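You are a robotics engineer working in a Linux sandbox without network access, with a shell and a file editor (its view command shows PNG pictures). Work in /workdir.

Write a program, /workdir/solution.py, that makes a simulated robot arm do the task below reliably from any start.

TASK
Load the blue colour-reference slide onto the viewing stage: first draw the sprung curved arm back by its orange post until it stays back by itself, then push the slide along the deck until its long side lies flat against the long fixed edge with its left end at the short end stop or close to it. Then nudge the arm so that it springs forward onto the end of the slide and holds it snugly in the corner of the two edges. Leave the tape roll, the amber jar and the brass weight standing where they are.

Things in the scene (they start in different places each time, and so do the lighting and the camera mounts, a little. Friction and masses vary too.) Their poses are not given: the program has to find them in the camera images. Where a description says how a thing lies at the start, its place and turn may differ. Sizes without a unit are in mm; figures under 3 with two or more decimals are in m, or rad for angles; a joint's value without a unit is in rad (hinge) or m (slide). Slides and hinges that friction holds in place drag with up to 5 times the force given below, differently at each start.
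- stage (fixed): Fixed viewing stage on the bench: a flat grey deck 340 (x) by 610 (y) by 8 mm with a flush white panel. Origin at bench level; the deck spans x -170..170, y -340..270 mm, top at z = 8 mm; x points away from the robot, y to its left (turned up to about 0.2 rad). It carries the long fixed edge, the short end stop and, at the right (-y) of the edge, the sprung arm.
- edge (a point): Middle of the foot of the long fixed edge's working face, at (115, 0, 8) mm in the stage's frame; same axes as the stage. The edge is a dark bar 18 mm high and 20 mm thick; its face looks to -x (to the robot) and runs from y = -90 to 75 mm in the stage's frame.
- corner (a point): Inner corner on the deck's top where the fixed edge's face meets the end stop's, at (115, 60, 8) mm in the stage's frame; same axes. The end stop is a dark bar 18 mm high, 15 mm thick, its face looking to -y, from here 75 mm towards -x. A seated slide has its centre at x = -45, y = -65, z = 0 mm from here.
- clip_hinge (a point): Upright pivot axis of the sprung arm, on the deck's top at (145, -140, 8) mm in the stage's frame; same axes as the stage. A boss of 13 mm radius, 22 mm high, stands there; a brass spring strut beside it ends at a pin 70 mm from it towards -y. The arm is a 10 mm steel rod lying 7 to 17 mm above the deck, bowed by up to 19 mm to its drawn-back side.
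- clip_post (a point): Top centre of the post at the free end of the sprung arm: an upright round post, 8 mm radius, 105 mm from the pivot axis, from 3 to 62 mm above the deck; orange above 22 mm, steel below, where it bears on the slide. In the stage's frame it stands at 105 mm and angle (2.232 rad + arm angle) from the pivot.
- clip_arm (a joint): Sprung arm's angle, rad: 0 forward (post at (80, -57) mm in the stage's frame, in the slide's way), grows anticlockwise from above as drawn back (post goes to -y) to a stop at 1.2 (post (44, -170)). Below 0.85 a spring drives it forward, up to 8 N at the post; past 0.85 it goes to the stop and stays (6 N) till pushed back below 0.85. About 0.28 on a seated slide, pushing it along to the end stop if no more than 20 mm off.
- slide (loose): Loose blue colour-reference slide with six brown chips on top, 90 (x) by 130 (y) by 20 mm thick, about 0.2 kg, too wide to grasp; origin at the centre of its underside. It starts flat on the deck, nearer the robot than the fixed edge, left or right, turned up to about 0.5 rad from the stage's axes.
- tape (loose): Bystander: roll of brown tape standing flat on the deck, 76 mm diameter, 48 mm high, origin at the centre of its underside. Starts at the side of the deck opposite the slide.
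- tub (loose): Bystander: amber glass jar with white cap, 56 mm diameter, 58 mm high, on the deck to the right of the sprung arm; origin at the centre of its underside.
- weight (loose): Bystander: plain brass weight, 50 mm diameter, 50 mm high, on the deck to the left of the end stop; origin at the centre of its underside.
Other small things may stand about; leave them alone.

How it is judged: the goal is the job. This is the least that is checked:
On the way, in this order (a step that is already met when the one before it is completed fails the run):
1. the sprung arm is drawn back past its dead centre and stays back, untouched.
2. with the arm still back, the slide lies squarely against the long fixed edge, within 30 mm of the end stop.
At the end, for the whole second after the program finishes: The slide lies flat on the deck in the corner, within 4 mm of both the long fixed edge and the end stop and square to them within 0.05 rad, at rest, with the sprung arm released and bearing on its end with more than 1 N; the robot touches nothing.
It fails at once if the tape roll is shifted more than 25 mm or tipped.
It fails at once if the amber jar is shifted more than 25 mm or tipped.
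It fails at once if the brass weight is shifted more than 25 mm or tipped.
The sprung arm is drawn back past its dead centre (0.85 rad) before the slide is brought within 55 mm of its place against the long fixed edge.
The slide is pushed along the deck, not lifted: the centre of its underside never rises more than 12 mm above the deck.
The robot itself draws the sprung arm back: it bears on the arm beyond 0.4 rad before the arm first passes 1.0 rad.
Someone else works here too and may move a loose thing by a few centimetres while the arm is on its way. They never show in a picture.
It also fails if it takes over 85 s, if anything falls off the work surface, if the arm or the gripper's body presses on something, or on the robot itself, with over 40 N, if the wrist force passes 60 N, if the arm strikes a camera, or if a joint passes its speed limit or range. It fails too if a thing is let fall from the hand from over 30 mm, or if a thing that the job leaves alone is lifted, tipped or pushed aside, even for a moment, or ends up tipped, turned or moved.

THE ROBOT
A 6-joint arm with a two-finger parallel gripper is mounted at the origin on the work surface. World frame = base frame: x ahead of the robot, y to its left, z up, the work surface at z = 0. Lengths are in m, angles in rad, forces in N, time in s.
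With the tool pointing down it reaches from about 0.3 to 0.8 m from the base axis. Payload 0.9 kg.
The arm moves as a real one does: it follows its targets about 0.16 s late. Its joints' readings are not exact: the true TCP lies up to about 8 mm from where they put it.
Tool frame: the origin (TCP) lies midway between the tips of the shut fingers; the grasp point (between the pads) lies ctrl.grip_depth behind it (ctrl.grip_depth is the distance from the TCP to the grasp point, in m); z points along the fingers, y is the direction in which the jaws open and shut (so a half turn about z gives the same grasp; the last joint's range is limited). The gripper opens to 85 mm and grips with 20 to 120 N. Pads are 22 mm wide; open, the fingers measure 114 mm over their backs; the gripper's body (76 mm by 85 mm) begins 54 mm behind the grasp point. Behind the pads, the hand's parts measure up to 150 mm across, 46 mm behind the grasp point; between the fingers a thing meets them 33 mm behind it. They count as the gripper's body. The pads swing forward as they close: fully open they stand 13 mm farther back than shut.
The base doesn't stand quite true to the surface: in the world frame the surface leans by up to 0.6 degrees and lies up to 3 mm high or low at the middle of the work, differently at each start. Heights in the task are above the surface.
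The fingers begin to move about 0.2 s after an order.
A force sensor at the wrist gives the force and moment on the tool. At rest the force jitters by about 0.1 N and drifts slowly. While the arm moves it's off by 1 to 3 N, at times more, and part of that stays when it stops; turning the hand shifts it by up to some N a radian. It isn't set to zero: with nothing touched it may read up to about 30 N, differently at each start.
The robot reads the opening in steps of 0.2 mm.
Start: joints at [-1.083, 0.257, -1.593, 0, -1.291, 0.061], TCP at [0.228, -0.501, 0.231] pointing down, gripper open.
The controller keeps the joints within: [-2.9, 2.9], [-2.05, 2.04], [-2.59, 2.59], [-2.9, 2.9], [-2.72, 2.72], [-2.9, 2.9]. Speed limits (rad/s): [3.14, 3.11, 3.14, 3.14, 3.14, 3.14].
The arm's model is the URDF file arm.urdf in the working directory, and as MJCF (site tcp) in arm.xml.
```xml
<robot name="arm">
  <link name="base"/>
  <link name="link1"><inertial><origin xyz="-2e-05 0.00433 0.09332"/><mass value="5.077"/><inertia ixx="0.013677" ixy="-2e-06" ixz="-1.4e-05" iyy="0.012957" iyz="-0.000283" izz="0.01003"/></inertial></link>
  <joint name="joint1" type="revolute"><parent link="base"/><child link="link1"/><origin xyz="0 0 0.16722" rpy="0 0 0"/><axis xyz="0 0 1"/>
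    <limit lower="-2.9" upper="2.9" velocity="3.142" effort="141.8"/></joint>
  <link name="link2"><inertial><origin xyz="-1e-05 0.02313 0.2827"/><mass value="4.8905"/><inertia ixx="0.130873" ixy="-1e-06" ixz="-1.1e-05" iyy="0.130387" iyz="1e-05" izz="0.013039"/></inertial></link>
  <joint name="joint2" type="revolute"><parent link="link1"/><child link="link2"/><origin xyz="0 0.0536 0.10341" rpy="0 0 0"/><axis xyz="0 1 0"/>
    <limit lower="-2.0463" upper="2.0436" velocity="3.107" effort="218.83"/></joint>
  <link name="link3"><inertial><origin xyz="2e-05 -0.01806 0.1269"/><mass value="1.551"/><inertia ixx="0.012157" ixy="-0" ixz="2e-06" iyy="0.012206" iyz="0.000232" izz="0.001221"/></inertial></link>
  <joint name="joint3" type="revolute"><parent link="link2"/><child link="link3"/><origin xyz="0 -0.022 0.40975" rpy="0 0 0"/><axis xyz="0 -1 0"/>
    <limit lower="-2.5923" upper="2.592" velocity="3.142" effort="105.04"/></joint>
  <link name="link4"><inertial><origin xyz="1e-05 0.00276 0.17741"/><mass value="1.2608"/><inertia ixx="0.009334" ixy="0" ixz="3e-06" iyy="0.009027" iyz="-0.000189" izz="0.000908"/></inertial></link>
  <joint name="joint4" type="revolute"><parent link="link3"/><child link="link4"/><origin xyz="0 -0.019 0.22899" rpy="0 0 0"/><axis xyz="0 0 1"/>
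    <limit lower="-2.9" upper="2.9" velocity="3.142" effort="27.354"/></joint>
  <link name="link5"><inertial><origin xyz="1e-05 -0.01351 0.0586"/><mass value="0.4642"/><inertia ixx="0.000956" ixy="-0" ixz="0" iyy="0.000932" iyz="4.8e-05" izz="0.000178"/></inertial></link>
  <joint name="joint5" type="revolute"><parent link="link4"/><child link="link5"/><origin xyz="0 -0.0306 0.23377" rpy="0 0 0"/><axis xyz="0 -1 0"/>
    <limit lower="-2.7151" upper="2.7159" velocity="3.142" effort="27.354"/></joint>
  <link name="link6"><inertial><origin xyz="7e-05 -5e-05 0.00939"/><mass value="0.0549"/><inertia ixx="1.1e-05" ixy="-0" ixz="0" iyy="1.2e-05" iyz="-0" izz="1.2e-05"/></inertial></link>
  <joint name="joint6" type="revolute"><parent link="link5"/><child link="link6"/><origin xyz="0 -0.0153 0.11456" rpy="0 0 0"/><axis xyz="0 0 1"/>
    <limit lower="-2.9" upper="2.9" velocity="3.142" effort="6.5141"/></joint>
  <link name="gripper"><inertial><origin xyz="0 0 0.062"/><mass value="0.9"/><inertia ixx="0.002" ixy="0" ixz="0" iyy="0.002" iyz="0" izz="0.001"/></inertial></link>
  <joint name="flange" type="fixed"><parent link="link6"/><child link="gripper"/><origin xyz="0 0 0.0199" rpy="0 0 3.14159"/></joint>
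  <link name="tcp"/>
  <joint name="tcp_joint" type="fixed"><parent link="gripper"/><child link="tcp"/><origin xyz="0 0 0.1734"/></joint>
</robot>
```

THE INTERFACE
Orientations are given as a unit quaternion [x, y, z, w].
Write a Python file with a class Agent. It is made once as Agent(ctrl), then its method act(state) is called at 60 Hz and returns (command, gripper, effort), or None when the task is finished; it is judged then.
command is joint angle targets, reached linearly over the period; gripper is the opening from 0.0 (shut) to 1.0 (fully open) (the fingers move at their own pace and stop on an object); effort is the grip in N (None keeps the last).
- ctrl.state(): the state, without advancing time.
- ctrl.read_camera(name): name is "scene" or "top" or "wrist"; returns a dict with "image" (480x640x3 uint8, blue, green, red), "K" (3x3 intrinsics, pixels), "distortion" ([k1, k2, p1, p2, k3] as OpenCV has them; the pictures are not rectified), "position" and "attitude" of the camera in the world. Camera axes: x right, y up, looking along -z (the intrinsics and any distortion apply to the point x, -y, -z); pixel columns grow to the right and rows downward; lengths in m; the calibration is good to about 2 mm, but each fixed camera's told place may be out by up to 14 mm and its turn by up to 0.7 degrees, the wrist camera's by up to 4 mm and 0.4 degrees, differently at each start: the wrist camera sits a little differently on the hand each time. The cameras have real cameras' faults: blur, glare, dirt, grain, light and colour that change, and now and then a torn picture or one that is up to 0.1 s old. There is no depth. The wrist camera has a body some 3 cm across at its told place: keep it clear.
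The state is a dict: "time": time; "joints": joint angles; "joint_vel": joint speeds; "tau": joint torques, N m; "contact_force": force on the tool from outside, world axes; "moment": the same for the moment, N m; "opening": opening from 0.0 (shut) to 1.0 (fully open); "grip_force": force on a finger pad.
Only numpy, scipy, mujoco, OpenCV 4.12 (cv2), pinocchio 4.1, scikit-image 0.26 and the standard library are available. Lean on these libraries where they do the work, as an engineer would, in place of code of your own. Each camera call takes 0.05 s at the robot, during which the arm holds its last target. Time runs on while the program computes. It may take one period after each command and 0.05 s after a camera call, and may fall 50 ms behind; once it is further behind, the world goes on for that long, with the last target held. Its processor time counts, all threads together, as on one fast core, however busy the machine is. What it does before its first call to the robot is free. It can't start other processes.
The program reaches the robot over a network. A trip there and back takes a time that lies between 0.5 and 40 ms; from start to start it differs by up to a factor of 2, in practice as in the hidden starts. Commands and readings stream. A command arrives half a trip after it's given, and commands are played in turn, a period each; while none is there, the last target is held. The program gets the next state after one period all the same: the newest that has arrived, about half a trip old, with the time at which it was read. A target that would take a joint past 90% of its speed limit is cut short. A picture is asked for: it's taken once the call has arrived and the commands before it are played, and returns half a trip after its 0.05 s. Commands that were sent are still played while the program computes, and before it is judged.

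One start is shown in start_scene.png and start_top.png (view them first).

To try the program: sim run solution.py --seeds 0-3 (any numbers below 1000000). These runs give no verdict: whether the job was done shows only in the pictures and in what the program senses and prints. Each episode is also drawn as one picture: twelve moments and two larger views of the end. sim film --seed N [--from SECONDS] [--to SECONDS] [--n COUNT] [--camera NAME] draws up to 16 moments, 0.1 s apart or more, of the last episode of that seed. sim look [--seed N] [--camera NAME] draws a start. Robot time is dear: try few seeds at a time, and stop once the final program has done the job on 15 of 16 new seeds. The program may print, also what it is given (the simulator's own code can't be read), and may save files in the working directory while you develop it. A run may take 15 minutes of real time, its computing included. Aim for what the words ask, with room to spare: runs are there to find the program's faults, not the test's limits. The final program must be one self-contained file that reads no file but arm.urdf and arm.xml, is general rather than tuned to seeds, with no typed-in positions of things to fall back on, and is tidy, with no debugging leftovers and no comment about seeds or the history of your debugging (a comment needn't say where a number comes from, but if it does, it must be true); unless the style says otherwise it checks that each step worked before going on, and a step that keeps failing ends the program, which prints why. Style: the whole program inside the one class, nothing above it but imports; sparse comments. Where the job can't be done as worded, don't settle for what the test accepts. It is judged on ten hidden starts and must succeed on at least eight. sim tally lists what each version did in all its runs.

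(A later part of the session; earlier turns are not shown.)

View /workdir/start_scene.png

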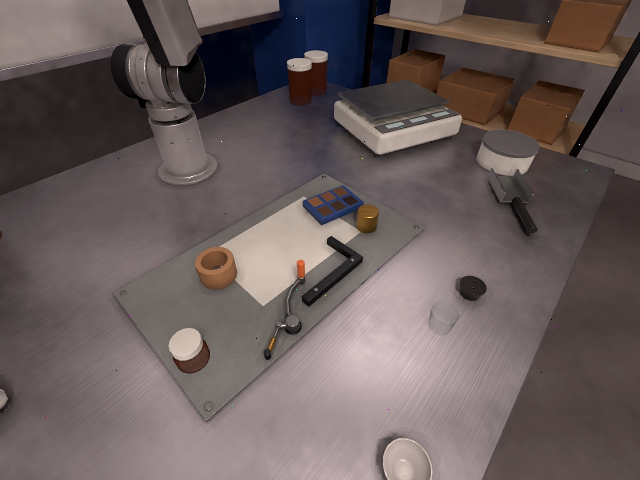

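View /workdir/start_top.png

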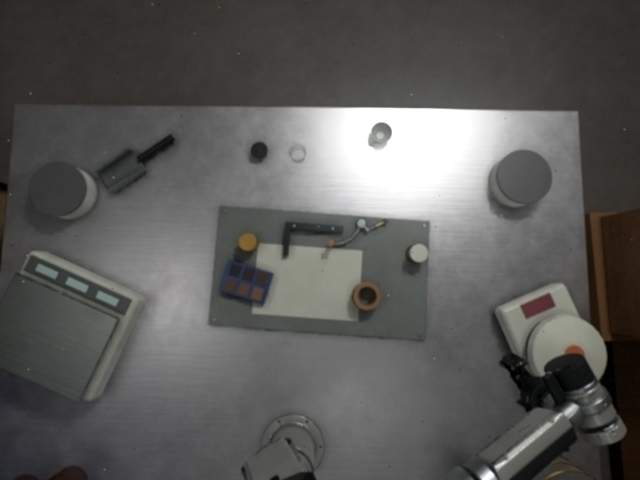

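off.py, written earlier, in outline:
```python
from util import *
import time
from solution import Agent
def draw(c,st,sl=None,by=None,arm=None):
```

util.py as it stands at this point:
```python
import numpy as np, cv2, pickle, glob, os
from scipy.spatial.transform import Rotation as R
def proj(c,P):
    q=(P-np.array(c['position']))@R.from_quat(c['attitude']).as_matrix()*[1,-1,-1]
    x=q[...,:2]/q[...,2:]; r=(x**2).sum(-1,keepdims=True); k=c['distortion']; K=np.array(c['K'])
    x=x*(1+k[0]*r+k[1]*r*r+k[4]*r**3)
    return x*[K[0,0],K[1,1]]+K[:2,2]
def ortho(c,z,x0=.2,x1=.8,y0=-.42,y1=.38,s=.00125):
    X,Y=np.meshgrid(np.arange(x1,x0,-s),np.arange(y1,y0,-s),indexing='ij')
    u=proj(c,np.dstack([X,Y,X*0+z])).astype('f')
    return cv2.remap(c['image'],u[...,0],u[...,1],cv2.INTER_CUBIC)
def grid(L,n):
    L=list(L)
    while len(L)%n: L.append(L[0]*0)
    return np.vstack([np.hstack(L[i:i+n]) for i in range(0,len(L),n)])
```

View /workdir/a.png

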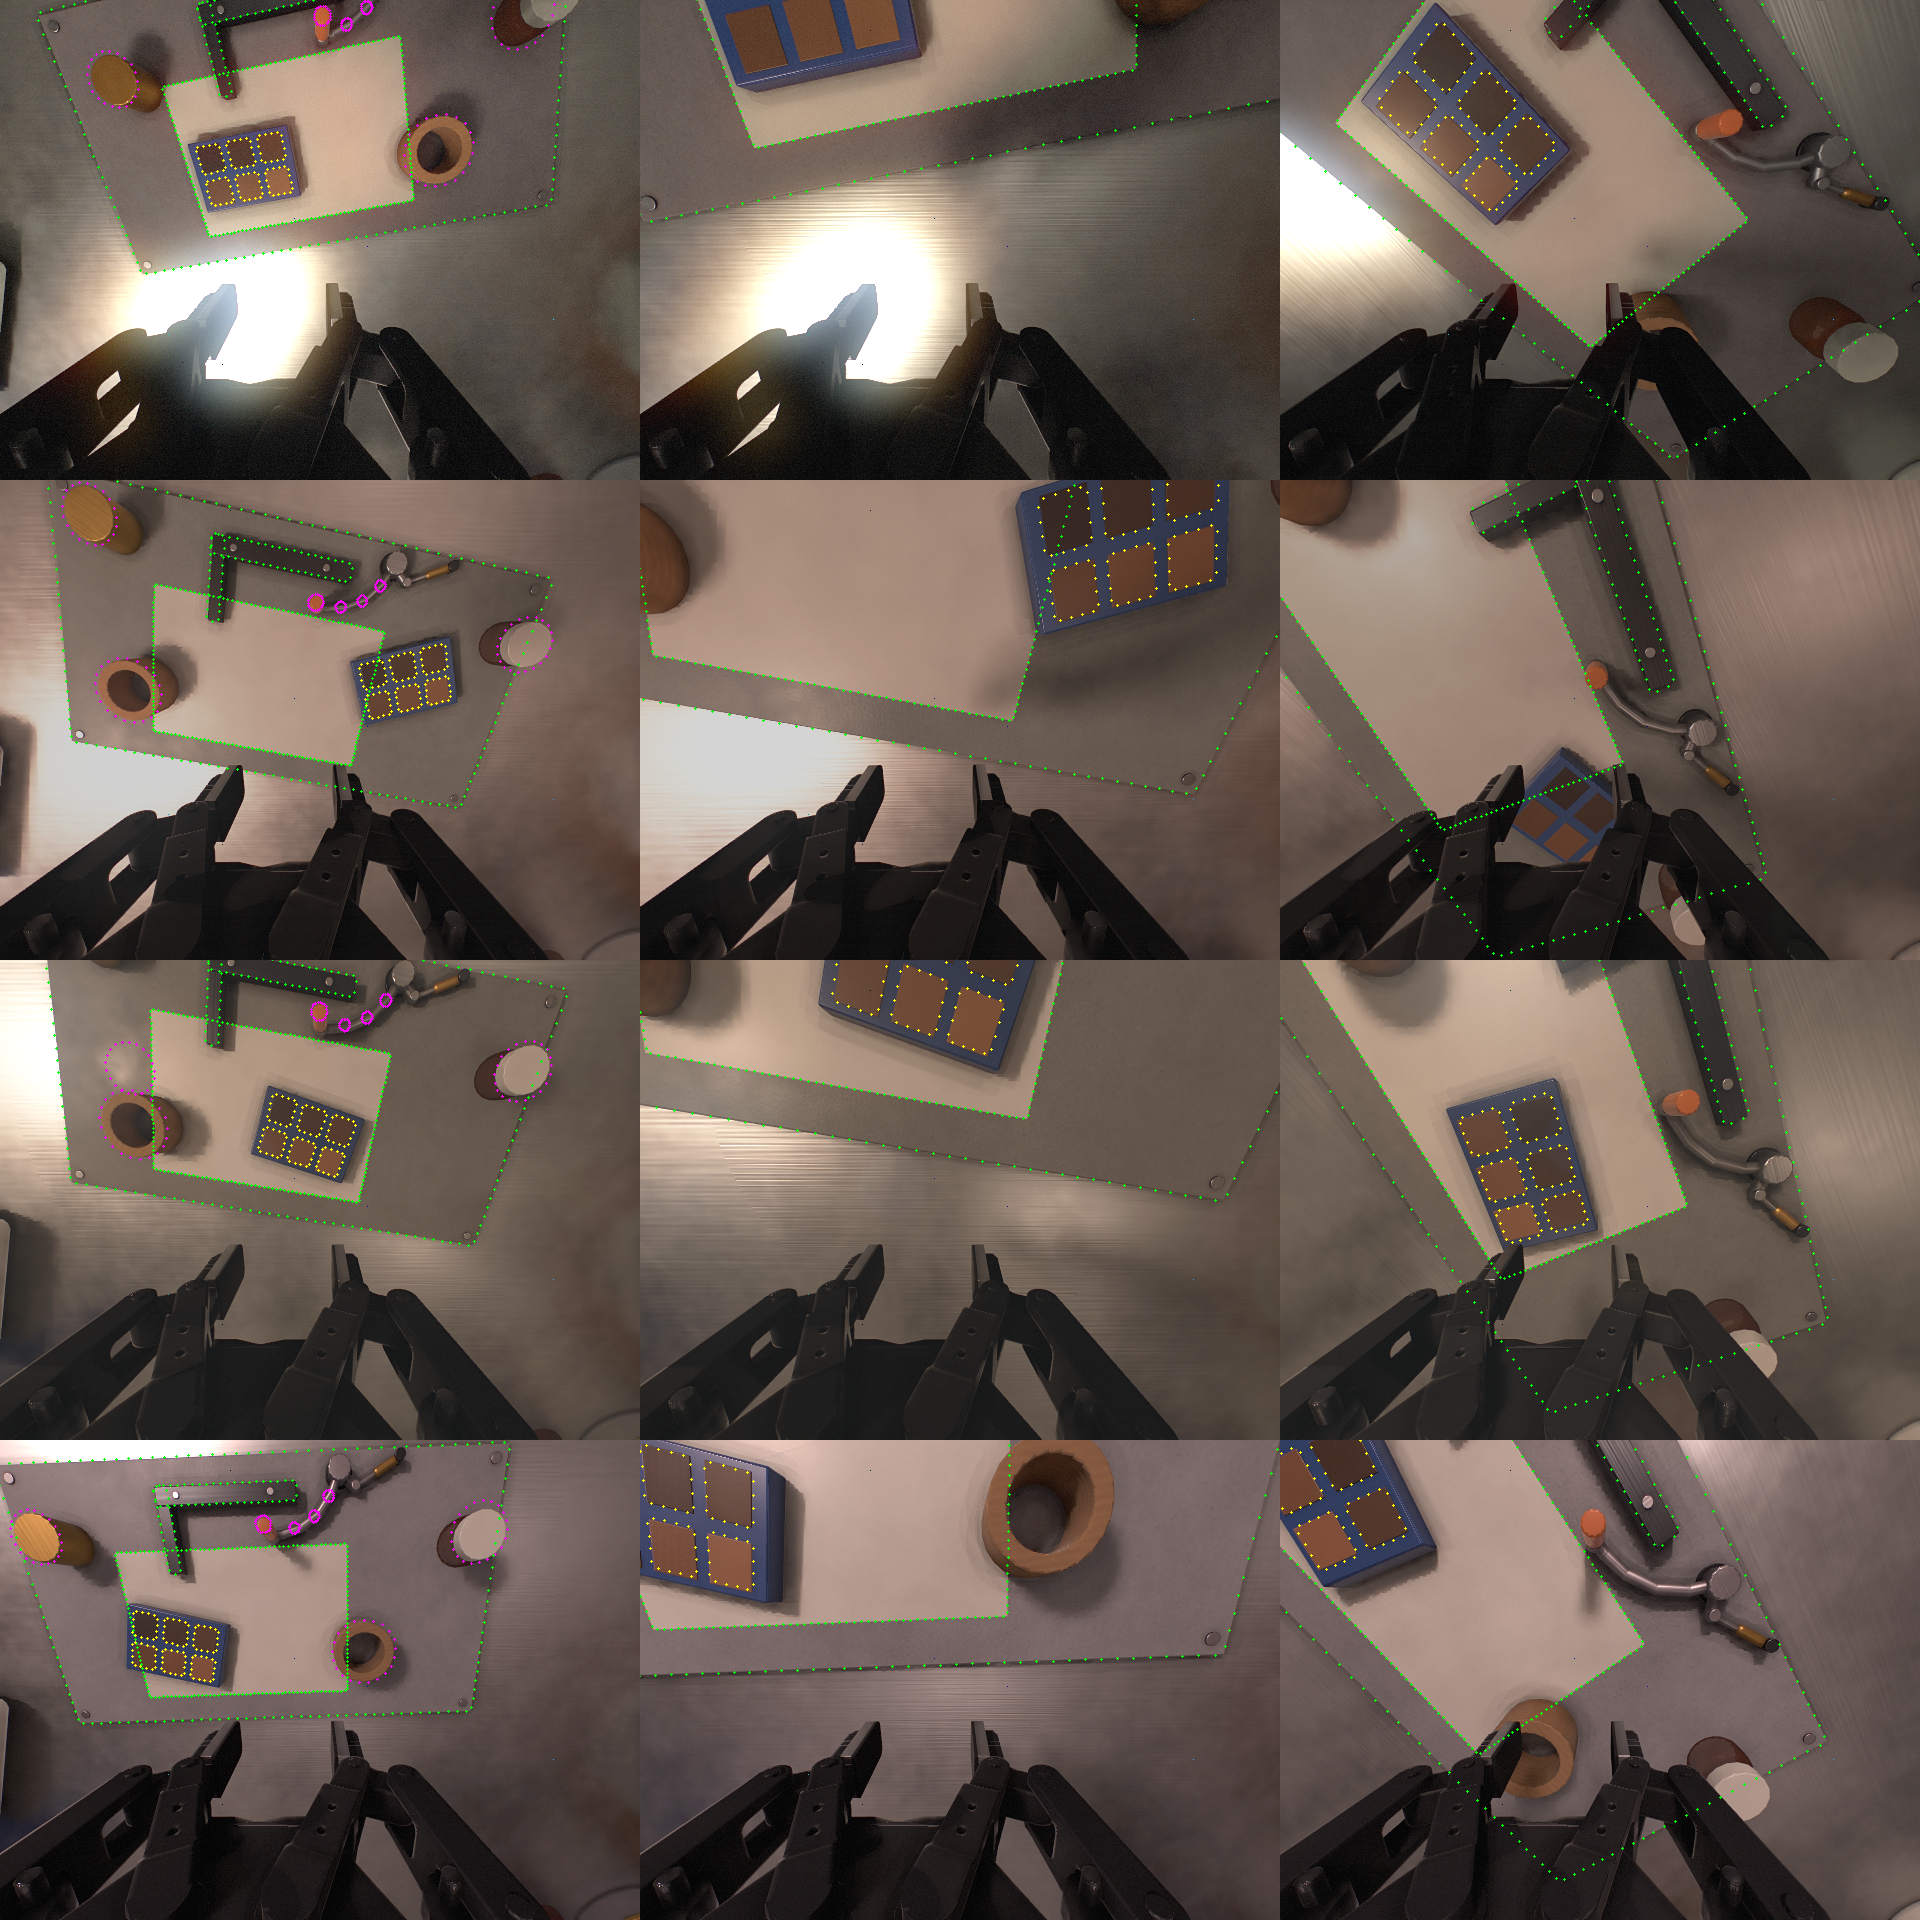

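```bash
cd /workdir; cat > tail.txt <<'E'

import pickle
Base=Agent
class Agent(Base):
    def __init__(s,c):
        super().__init__(c); s.rec=[]; s.tr=[]; s.tag=None
    def act(s,st):
        r=super().act(st)
        s.tr.append(np.r_[st['time'],s.forward(st['joints'])[0],s.hand,st['contact_force'],st['opening']])
        if r is None:
            print('tag',s.tag); pickle.dump((s.rec,np.array(s.tr)),open('d/r%s.pkl'%s.tag,'wb'))
        return r
    def search_stage(s,c):
        if s.tag is None: s.tag=int(c['position'][0]*1e6)
        return super().search_stage(c)
    def fit_stage(s,c,g):
        r=super().fit_stage(c,g); s.rec.append(dict(c=c,st=r[0],sup=r[1],t=s.state['time'])); return r
    def find_slide(s,c,st):
        r=super().find_slide(c,st); s.rec[-1]['sl']=r; return r
    def find_bystanders(s,c):
        r=super().find_bystanders(c); s.rec[-1]['by']=r; return r
    def look(s,*a,**k):
        n=len(s.rec); r=yield from super().look(*a,**k)
        if not k or len(s.rec)-n>2: print('     look n=%d'%(len(s.rec)-n),r is not None,(s.slide*1e3).round(1),'sup %.2f'%s.rec[-1]['sup'],((s.stage-s.surveyed)[:3,3]*1e3).round(1))
        return r
    def plan(s,*a):
        r=super().plan(*a); print('     plan',r[0],(r[1]*1e3).round()); return r
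    def follow(s,p,speed,guard=None):
        n=len(s.tr); r=yield from super().follow(p,speed,guard)
        if guard:
            F=np.array(s.tr[n:])[:,8:11]; m=np.linalg.norm(F-F[0],axis=1).max()
            if m>2.5 or r: print('     v',speed,'F %.1f'%m,r,'left %.1f'%(1e3*np.linalg.norm((p[-1]-s.hand)[:3])))
        return r
E
cat > go.sh <<'E'
cat solution.py tail.txt > dev.py; sim run dev.py --seeds $1 | sed 's/(forces smoothed.*limit)//'
E
time sh go.sh 0-3
```

```text
seed 0: ran (57.94 s, 0.29 s of it while the program computed)
  peaks : {'wrist_N': 11.42, 'joint_speed': 0.41}
  printed:
    3.9 s: slide (-58.1, -184.0) mm and 0.443 rad from its seat, arm at -0.01 rad
      next: push slide
         plan 3 [ -77. -221.  253.]
         look n=4 False [  11.9 -189.   442.6] sup 0.78 [0. 0. 0.]
         look n=4 False [  11.9 -189.   442.6] sup 0.73 [0. 0. 0.]
         look n=4 False [  11.9 -189.   442.6] sup 0.95 [0. 0. 0.]
    14.2 s: slide (-148.0, -218.0) mm and 0.251 rad from its seat, arm at -0.00 rad
      next: draw arm back
         v 0.06 F 10.9 False left 0.0
    22.7 s: slide (-148.0, -217.9) mm and 0.254 rad from its seat, arm at 1.19 rad
      next: push slide
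         plan 1 [-110.  -18.    0.]
         look n=4 False [ -78.  -222.9  254.3] sup 0.95 [0. 0. 0.]
         look n=4 False [ -78.  -222.9  254.3] sup 0.00 [0. 0. 0.]
         look n=4 False [ -78.  -222.9  254.3] sup 1.00 [0. 0. 0.]
    35.4 s: slide (-178.7, -17.5) mm and -0.001 rad from its seat, arm at 1.20 rad
      next: push slide
         plan 0 [-18. -18.   0.]
         look n=2 True [-108.9  -22.9   -2.4] sup 0.69 [ 0.1  2.6 -0.5]
         look n=2 True [-108.5  -21.    -5.5] sup 0.69 [-0.4  2.3 -2.7]
         look n=2 True [-19.1 -18.3  -0.1] sup 0.91 [-1.3  2.2 -2. ]
         plan 0 [70. -5.  0.]
         v 0.01 F 10.4 True left 3.6
    48.4 s: slide (0.3, -2.5) mm and 0.005 rad from its seat, arm at 1.20 rad
      next: release arm
         v 0.045 F 7.0 False left 0.0
    56.5 s: slide (0.4, -0.4) mm and 0.003 rad from its seat, arm at 0.28 rad
    Done: the sprung arm holds the slide in the corner
    tag 456303
seed 1: ran (45.21 s, 0.36 s of it while the program computed)
  peaks : {'wrist_N': 12.69, 'joint_speed': 0.54}
  printed:
    3.9 s: slide (-117.4, 72.7) mm and -0.001 rad from its seat, arm at -0.01 rad
      next: draw arm back
         v 0.06 F 13.5 False left 0.0
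    12.4 s: slide (-117.7, 72.5) mm and 0.003 rad from its seat, arm at 1.20 rad
      next: push slide
         plan 2 [-50. -18.   0.]
         look n=2 True [-47.8  67.6   0.2] sup 0.95 [7.5 2.2 0.3]
         look n=2 True [-47.3  67.3  -2.3] sup 0.98 [7.3 2.6 0.3]
         v 0.06 F 4.6 False left 0.0
         look n=2 True [-48.5  -6.7   1.3] sup 0.92 [ 7.9 -6.4 -0.6]
         plan 2 [-50. -18.   0.]
         look n=2 True [-49.7 -23.3  -0.2] sup 0.99 [ 6.3  1.2 -0.7]
         plan 0 [-18. -18.   0.]
    23.7 s: slide (-119.6, -20.8) mm and -0.009 rad from its seat, arm at 1.20 rad
      next: push slide
         plan 0 [-26. -25.   0.]
         look n=2 True [-50.  -26.2  -1.7] sup 0.90 [ 0.4  3.4 -1.1]
         look n=2 True [-49.3 -26.7  -6.9] sup 0.84 [ 0.   4.4 -1.6]
         look n=2 True [-26.3 -24.    5.2] sup 0.68 [-0.8  3.2 -2.3]
         plan 0 [70. -5.  0.]
         v 0.01 F 10.1 True left 3.1
    35.7 s: slide (1.3, -1.5) mm and 0.007 rad from its seat, arm at 1.21 rad
      next: release arm
         v 0.045 F 8.1 False left 0.0
    43.8 s: slide (0.3, -0.8) mm and -0.013 rad from its seat, arm at 0.28 rad
    Done: the sprung arm holds the slide in the corner
    tag 438830
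seed 2: ran (43.52 s, 0.25 s of it while the program computed)
  peaks : {'wrist_N': 12.69, 'joint_speed': 0.54}
  printed:
    4.0 s: slide (-117.2, -55.7) mm and -0.159 rad from its seat, arm at 0.00 rad
      next: draw arm back
         v 0.06 F 11.4 False left 0.0
    12.6 s: slide (-117.2, -55.7) mm and -0.157 rad from its seat, arm at 1.20 rad
      next: push slide
         plan 1 [-38. -18.   0.]
         look n=2 True [ -47.2  -61.7 -154.8] sup 0.96 [ 2.8  1.7 -1.5]
         look n=2 True [ -46.8  -60.5 -159.9] sup 1.00 [ 2.3  2.7 -0.9]
         v 0.06 F 2.6 False left 0.0
         look n=2 True [-39.1 -21.4  -1.1] sup 0.99 [ 3.8  2.  -0.7]
         plan 0 [-18. -18.   0.]
    22.2 s: slide (-108.9, -15.8) mm and -0.001 rad from its seat, arm at 1.19 rad
      next: push slide
         plan 0 [-18. -18.   0.]
         look n=2 True [-38.7 -21.1  -4.9] sup 0.92 [ 0.   3.4 -0.3]
         look n=2 True [-39.3 -21.3   0.4] sup 0.00 [ 0.9  5.2 -0.1]
         v 0.06 F 3.4 False left 0.0
         look n=2 True [-20.9 -19.   -5.2] sup 0.82 [ 1.1  4.4 -0.9]
         plan 0 [70. -5.  0.]
         v 0.01 F 10.6 True left 4.7
    33.9 s: slide (-0.2, -3.9) mm and -0.004 rad from its seat, arm at 1.20 rad
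      next: release arm
         v 0.045 F 7.4 False left 0.0
    42.1 s: slide (0.5, -0.2) mm and -0.004 rad from its seat, arm at 0.28 rad
    Done: the sprung arm holds the slide in the corner
    tag 444960
seed 3: ran (44.43 s, 0.2 s of it while the program computed)
  peaks : {'wrist_N': 11.27, 'joint_speed': 0.4}
  printed:
    3.9 s: slide (-122.5, 90.6) mm and -0.264 rad from its seat, arm at -0.00 rad
      next: draw arm back
         v 0.06 F 10.1 False left 0.0
    12.4 s: slide (-122.6, 90.4) mm and -0.260 rad from its seat, arm at 1.20 rad
      next: push slide
         plan 2 [ -74.  -11. -100.]
         look n=4 False [ -52.6   85.4 -260.3] sup 0.95 [0. 0. 0.]
         look n=4 False [ -52.6   85.4 -260.3] sup 1.00 [0. 0. 0.]
         look n=4 False [ -52.6   85.4 -260.3] sup 0.96 [0. 0. 0.]
    23.0 s: slide (-142.7, -8.5) mm and -0.107 rad from its seat, arm at 1.20 rad
      next: push slide
         plan 0 [-18. -18.   0.]
         look n=2 True [ -72.6  -13.8 -102.7] sup 0.89 [ 0.4  2.5 -0.4]
         look n=2 True [ -72.7  -13.8 -104. ] sup 0.91 [ 0.5  3.3 -0.2]
         v 0.06 F 3.2 False left 0.0
         look n=2 True [-17.6 -18.2  12.3] sup 0.73 [ 0.8  3.  -0.2]
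         plan 0 [70. -5.  0.]
         v 0.01 F 11.0 True left 7.8
    34.9 s: slide (0.1, -1.8) mm and 0.006 rad from its seat, arm at 1.20 rad
      next: release arm
         v 0.045 F 7.7 False left 0.0
    43.0 s: slide (0.2, -0.2) mm and -0.005 rad from its seat, arm at 0.28 rad
    Done: the sprung arm holds the slide in the corner
    tag 446977
seed 0 drawn, picture: /workdir/pics/film_16_0.png
seed 1 drawn, picture: /workdir/pics/film_16_1.png
seed 2 drawn, picture: /workdir/pics/film_16_2.png
seed 3 drawn, picture: /workdir/pics/film_16_3.png
4 run

real	1m16.655s
user	0m0.038s
sys	0m0.000s
```

View /workdir/pics/film_16_0.png

```bash
cd /workdir; cat > show.py <<'E'
from off import *
import sys
out=[]
for a in sys.argv[1:]:
    tag,idx=a.split(':'); rec,tr=pickle.load(open(f'd/r{tag}.pkl','rb'))
    for i in eval(idx+','):
        r=rec[i]; im=draw(r['c'],r['st'],r.get('sl'),r.get('by')); cv2.putText(im,f"{tag} {i} t={r['t']:.1f} sup={r['sup']:.2f}",(5,470),0,.6,(255,255,255)); out.append(im)
cv2.imwrite('a.png',grid(out,3))
E
python -c "
from util import *
for t in (438830,444960,456303):
  rec,tr=pickle.load(open(f'd/r{t}.pkl','rb')); print([(i,round(r['t'],1),round(float(r['sup']),2)) for i,r in enumerate(rec)])
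"; python show.py 438830:2,9,11,13,-1 444960:17,-1 456303:2,5,21,25 446977:7
```

View /workdir/a.png

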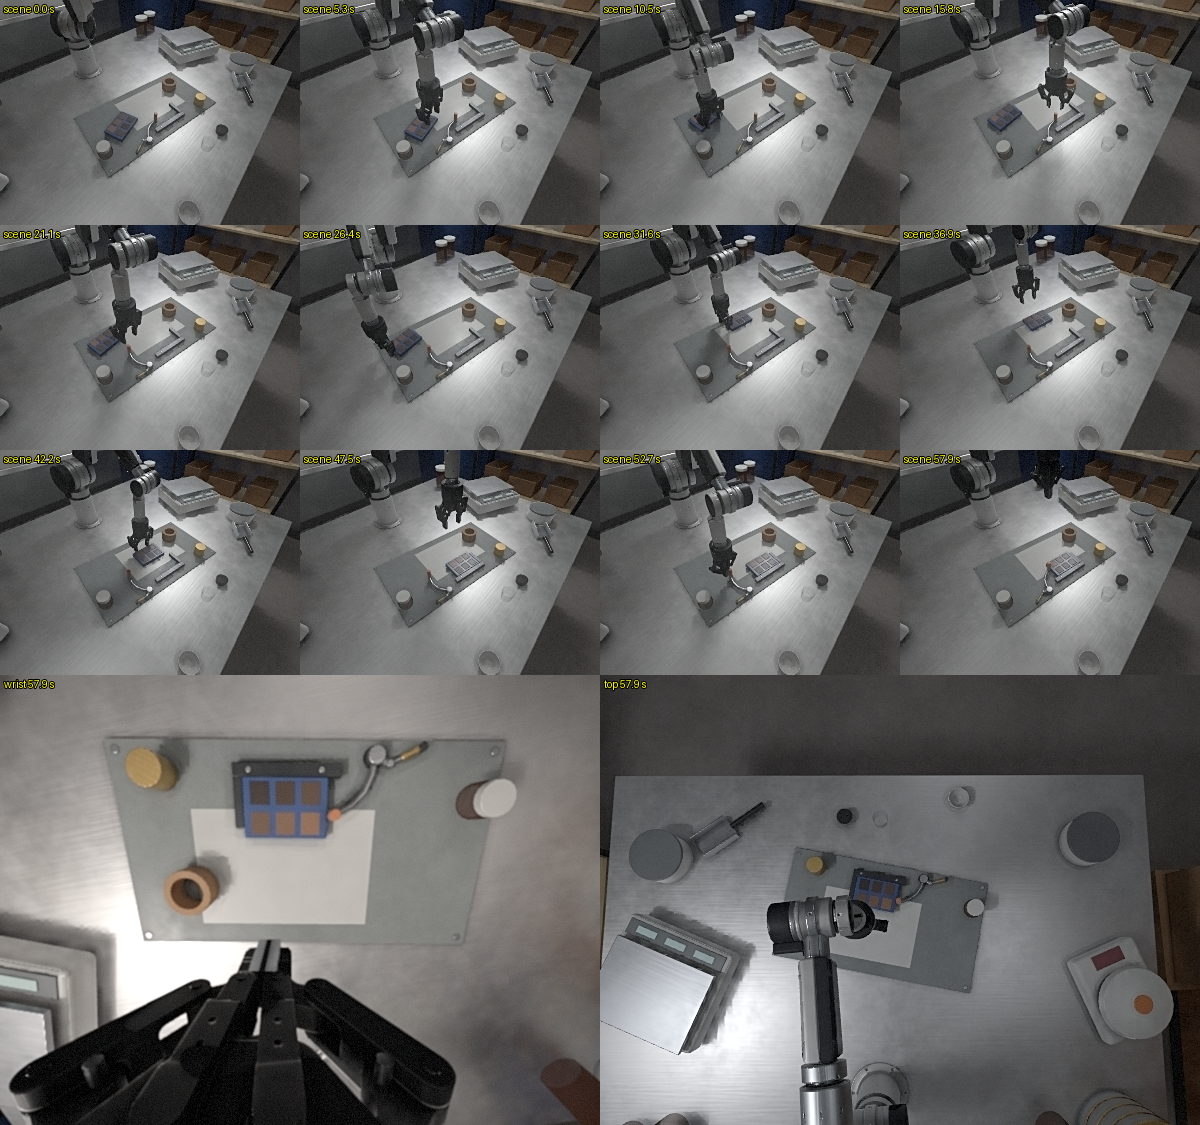

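```text
[(0, 2.7, 0.82), (1, 3.8, 0.81), (2, 3.8, 0.82), (3, 5.5, 0.74), (4, 12.3, 0.82), (5, 12.4, 0.82), (6, 14.4, 0.94), (7, 14.5, 0.95), (8, 17.0, 0.95), (9, 17.1, 0.98), (10, 19.3, 0.92), (11, 19.4, 0.92), (12, 20.3, 0.99), (13, 20.4, 0.99), (14, 23.6, 0.84), (15, 23.7, 0.84), (16, 25.3, 0.94), (17, 25.4, 0.9), (18, 27.8, 0.84), (19, 27.9, 0.84), (20, 29.1, 0.61), (21, 29.2, 0.68), (22, 35.6, 0.75), (23, 35.7, 0.76), (24, 37.4, 0.77), (25, 43.7, 0.76), (26, 43.7, 0.76)]
[(0, 2.8, 0.83), (1, 3.8, 0.86), (2, 3.9, 0.86), (3, 5.6, 0.89), (4, 12.4, 0.88), (5, 12.5, 0.87), (6, 14.4, 0.98), (7, 14.5, 0.96), (8, 17.0, 1.0), (9, 17.1, 1.0), (10, 18.7, 0.99), (11, 18.8, 0.99), (12, 22.0, 0.85), (13, 22.1, 0.86), (14, 23.7, 0.9), (15, 23.8, 0.92), (16, 26.3, 0.0), (17, 26.4, 0.0), (18, 27.6, 0.82), (19, 27.6, 0.82), (20, 33.8, 0.79), (21, 33.9, 0.79), (22, 35.7, 0.88), (23, 41.9, 0.78), (24, 42.0, 0.77)]
[(0, 2.7, 0.75), (1, 3.7, 0.81), (2, 3.8, 0.79), (3, 5.6, 0.77), (4, 5.6, 0.78), (5, 5.7, 0.77), (6, 5.8, 0.78), (7, 8.2, 0.77), (8, 8.3, 0.73), (9, 8.4, 0.77), (10, 8.5, 0.73), (11, 10.9, 0.93), (12, 11.0, 0.95), (13, 11.0, 0.95), (14, 11.1, 0.95), (15, 14.1, 0.84), (16, 14.1, 0.85), (17, 15.8, 0.87), (18, 22.5, 0.84), (19, 22.6, 0.85), (20, 24.6, 0.89), (21, 24.7, 0.92), (22, 24.8, 0.92), (23, 24.8, 0.95), (24, 27.3, 0.0), (25, 27.4, 0.0), (26, 27.5, 0.0), (27, 27.5, 0.0), (28, 31.9, 1.0), (29, 31.9, 1.0), (30, 32.0, 1.0), (31, 32.1, 1.0), (32, 35.3, 0.78), (33, 35.3, 0.76), (34, 37.0, 0.67), (35, 37.1, 0.69), (36, 39.6, 0.66), (37, 39.7, 0.69), (38, 42.0, 0.87), (39, 42.1, 0.91), (40, 48.3, 0.76), (41, 48.3, 0.75), (42, 50.1, 0.83), (43, 56.3, 0.77), (44, 56.4, 0.76)]
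```

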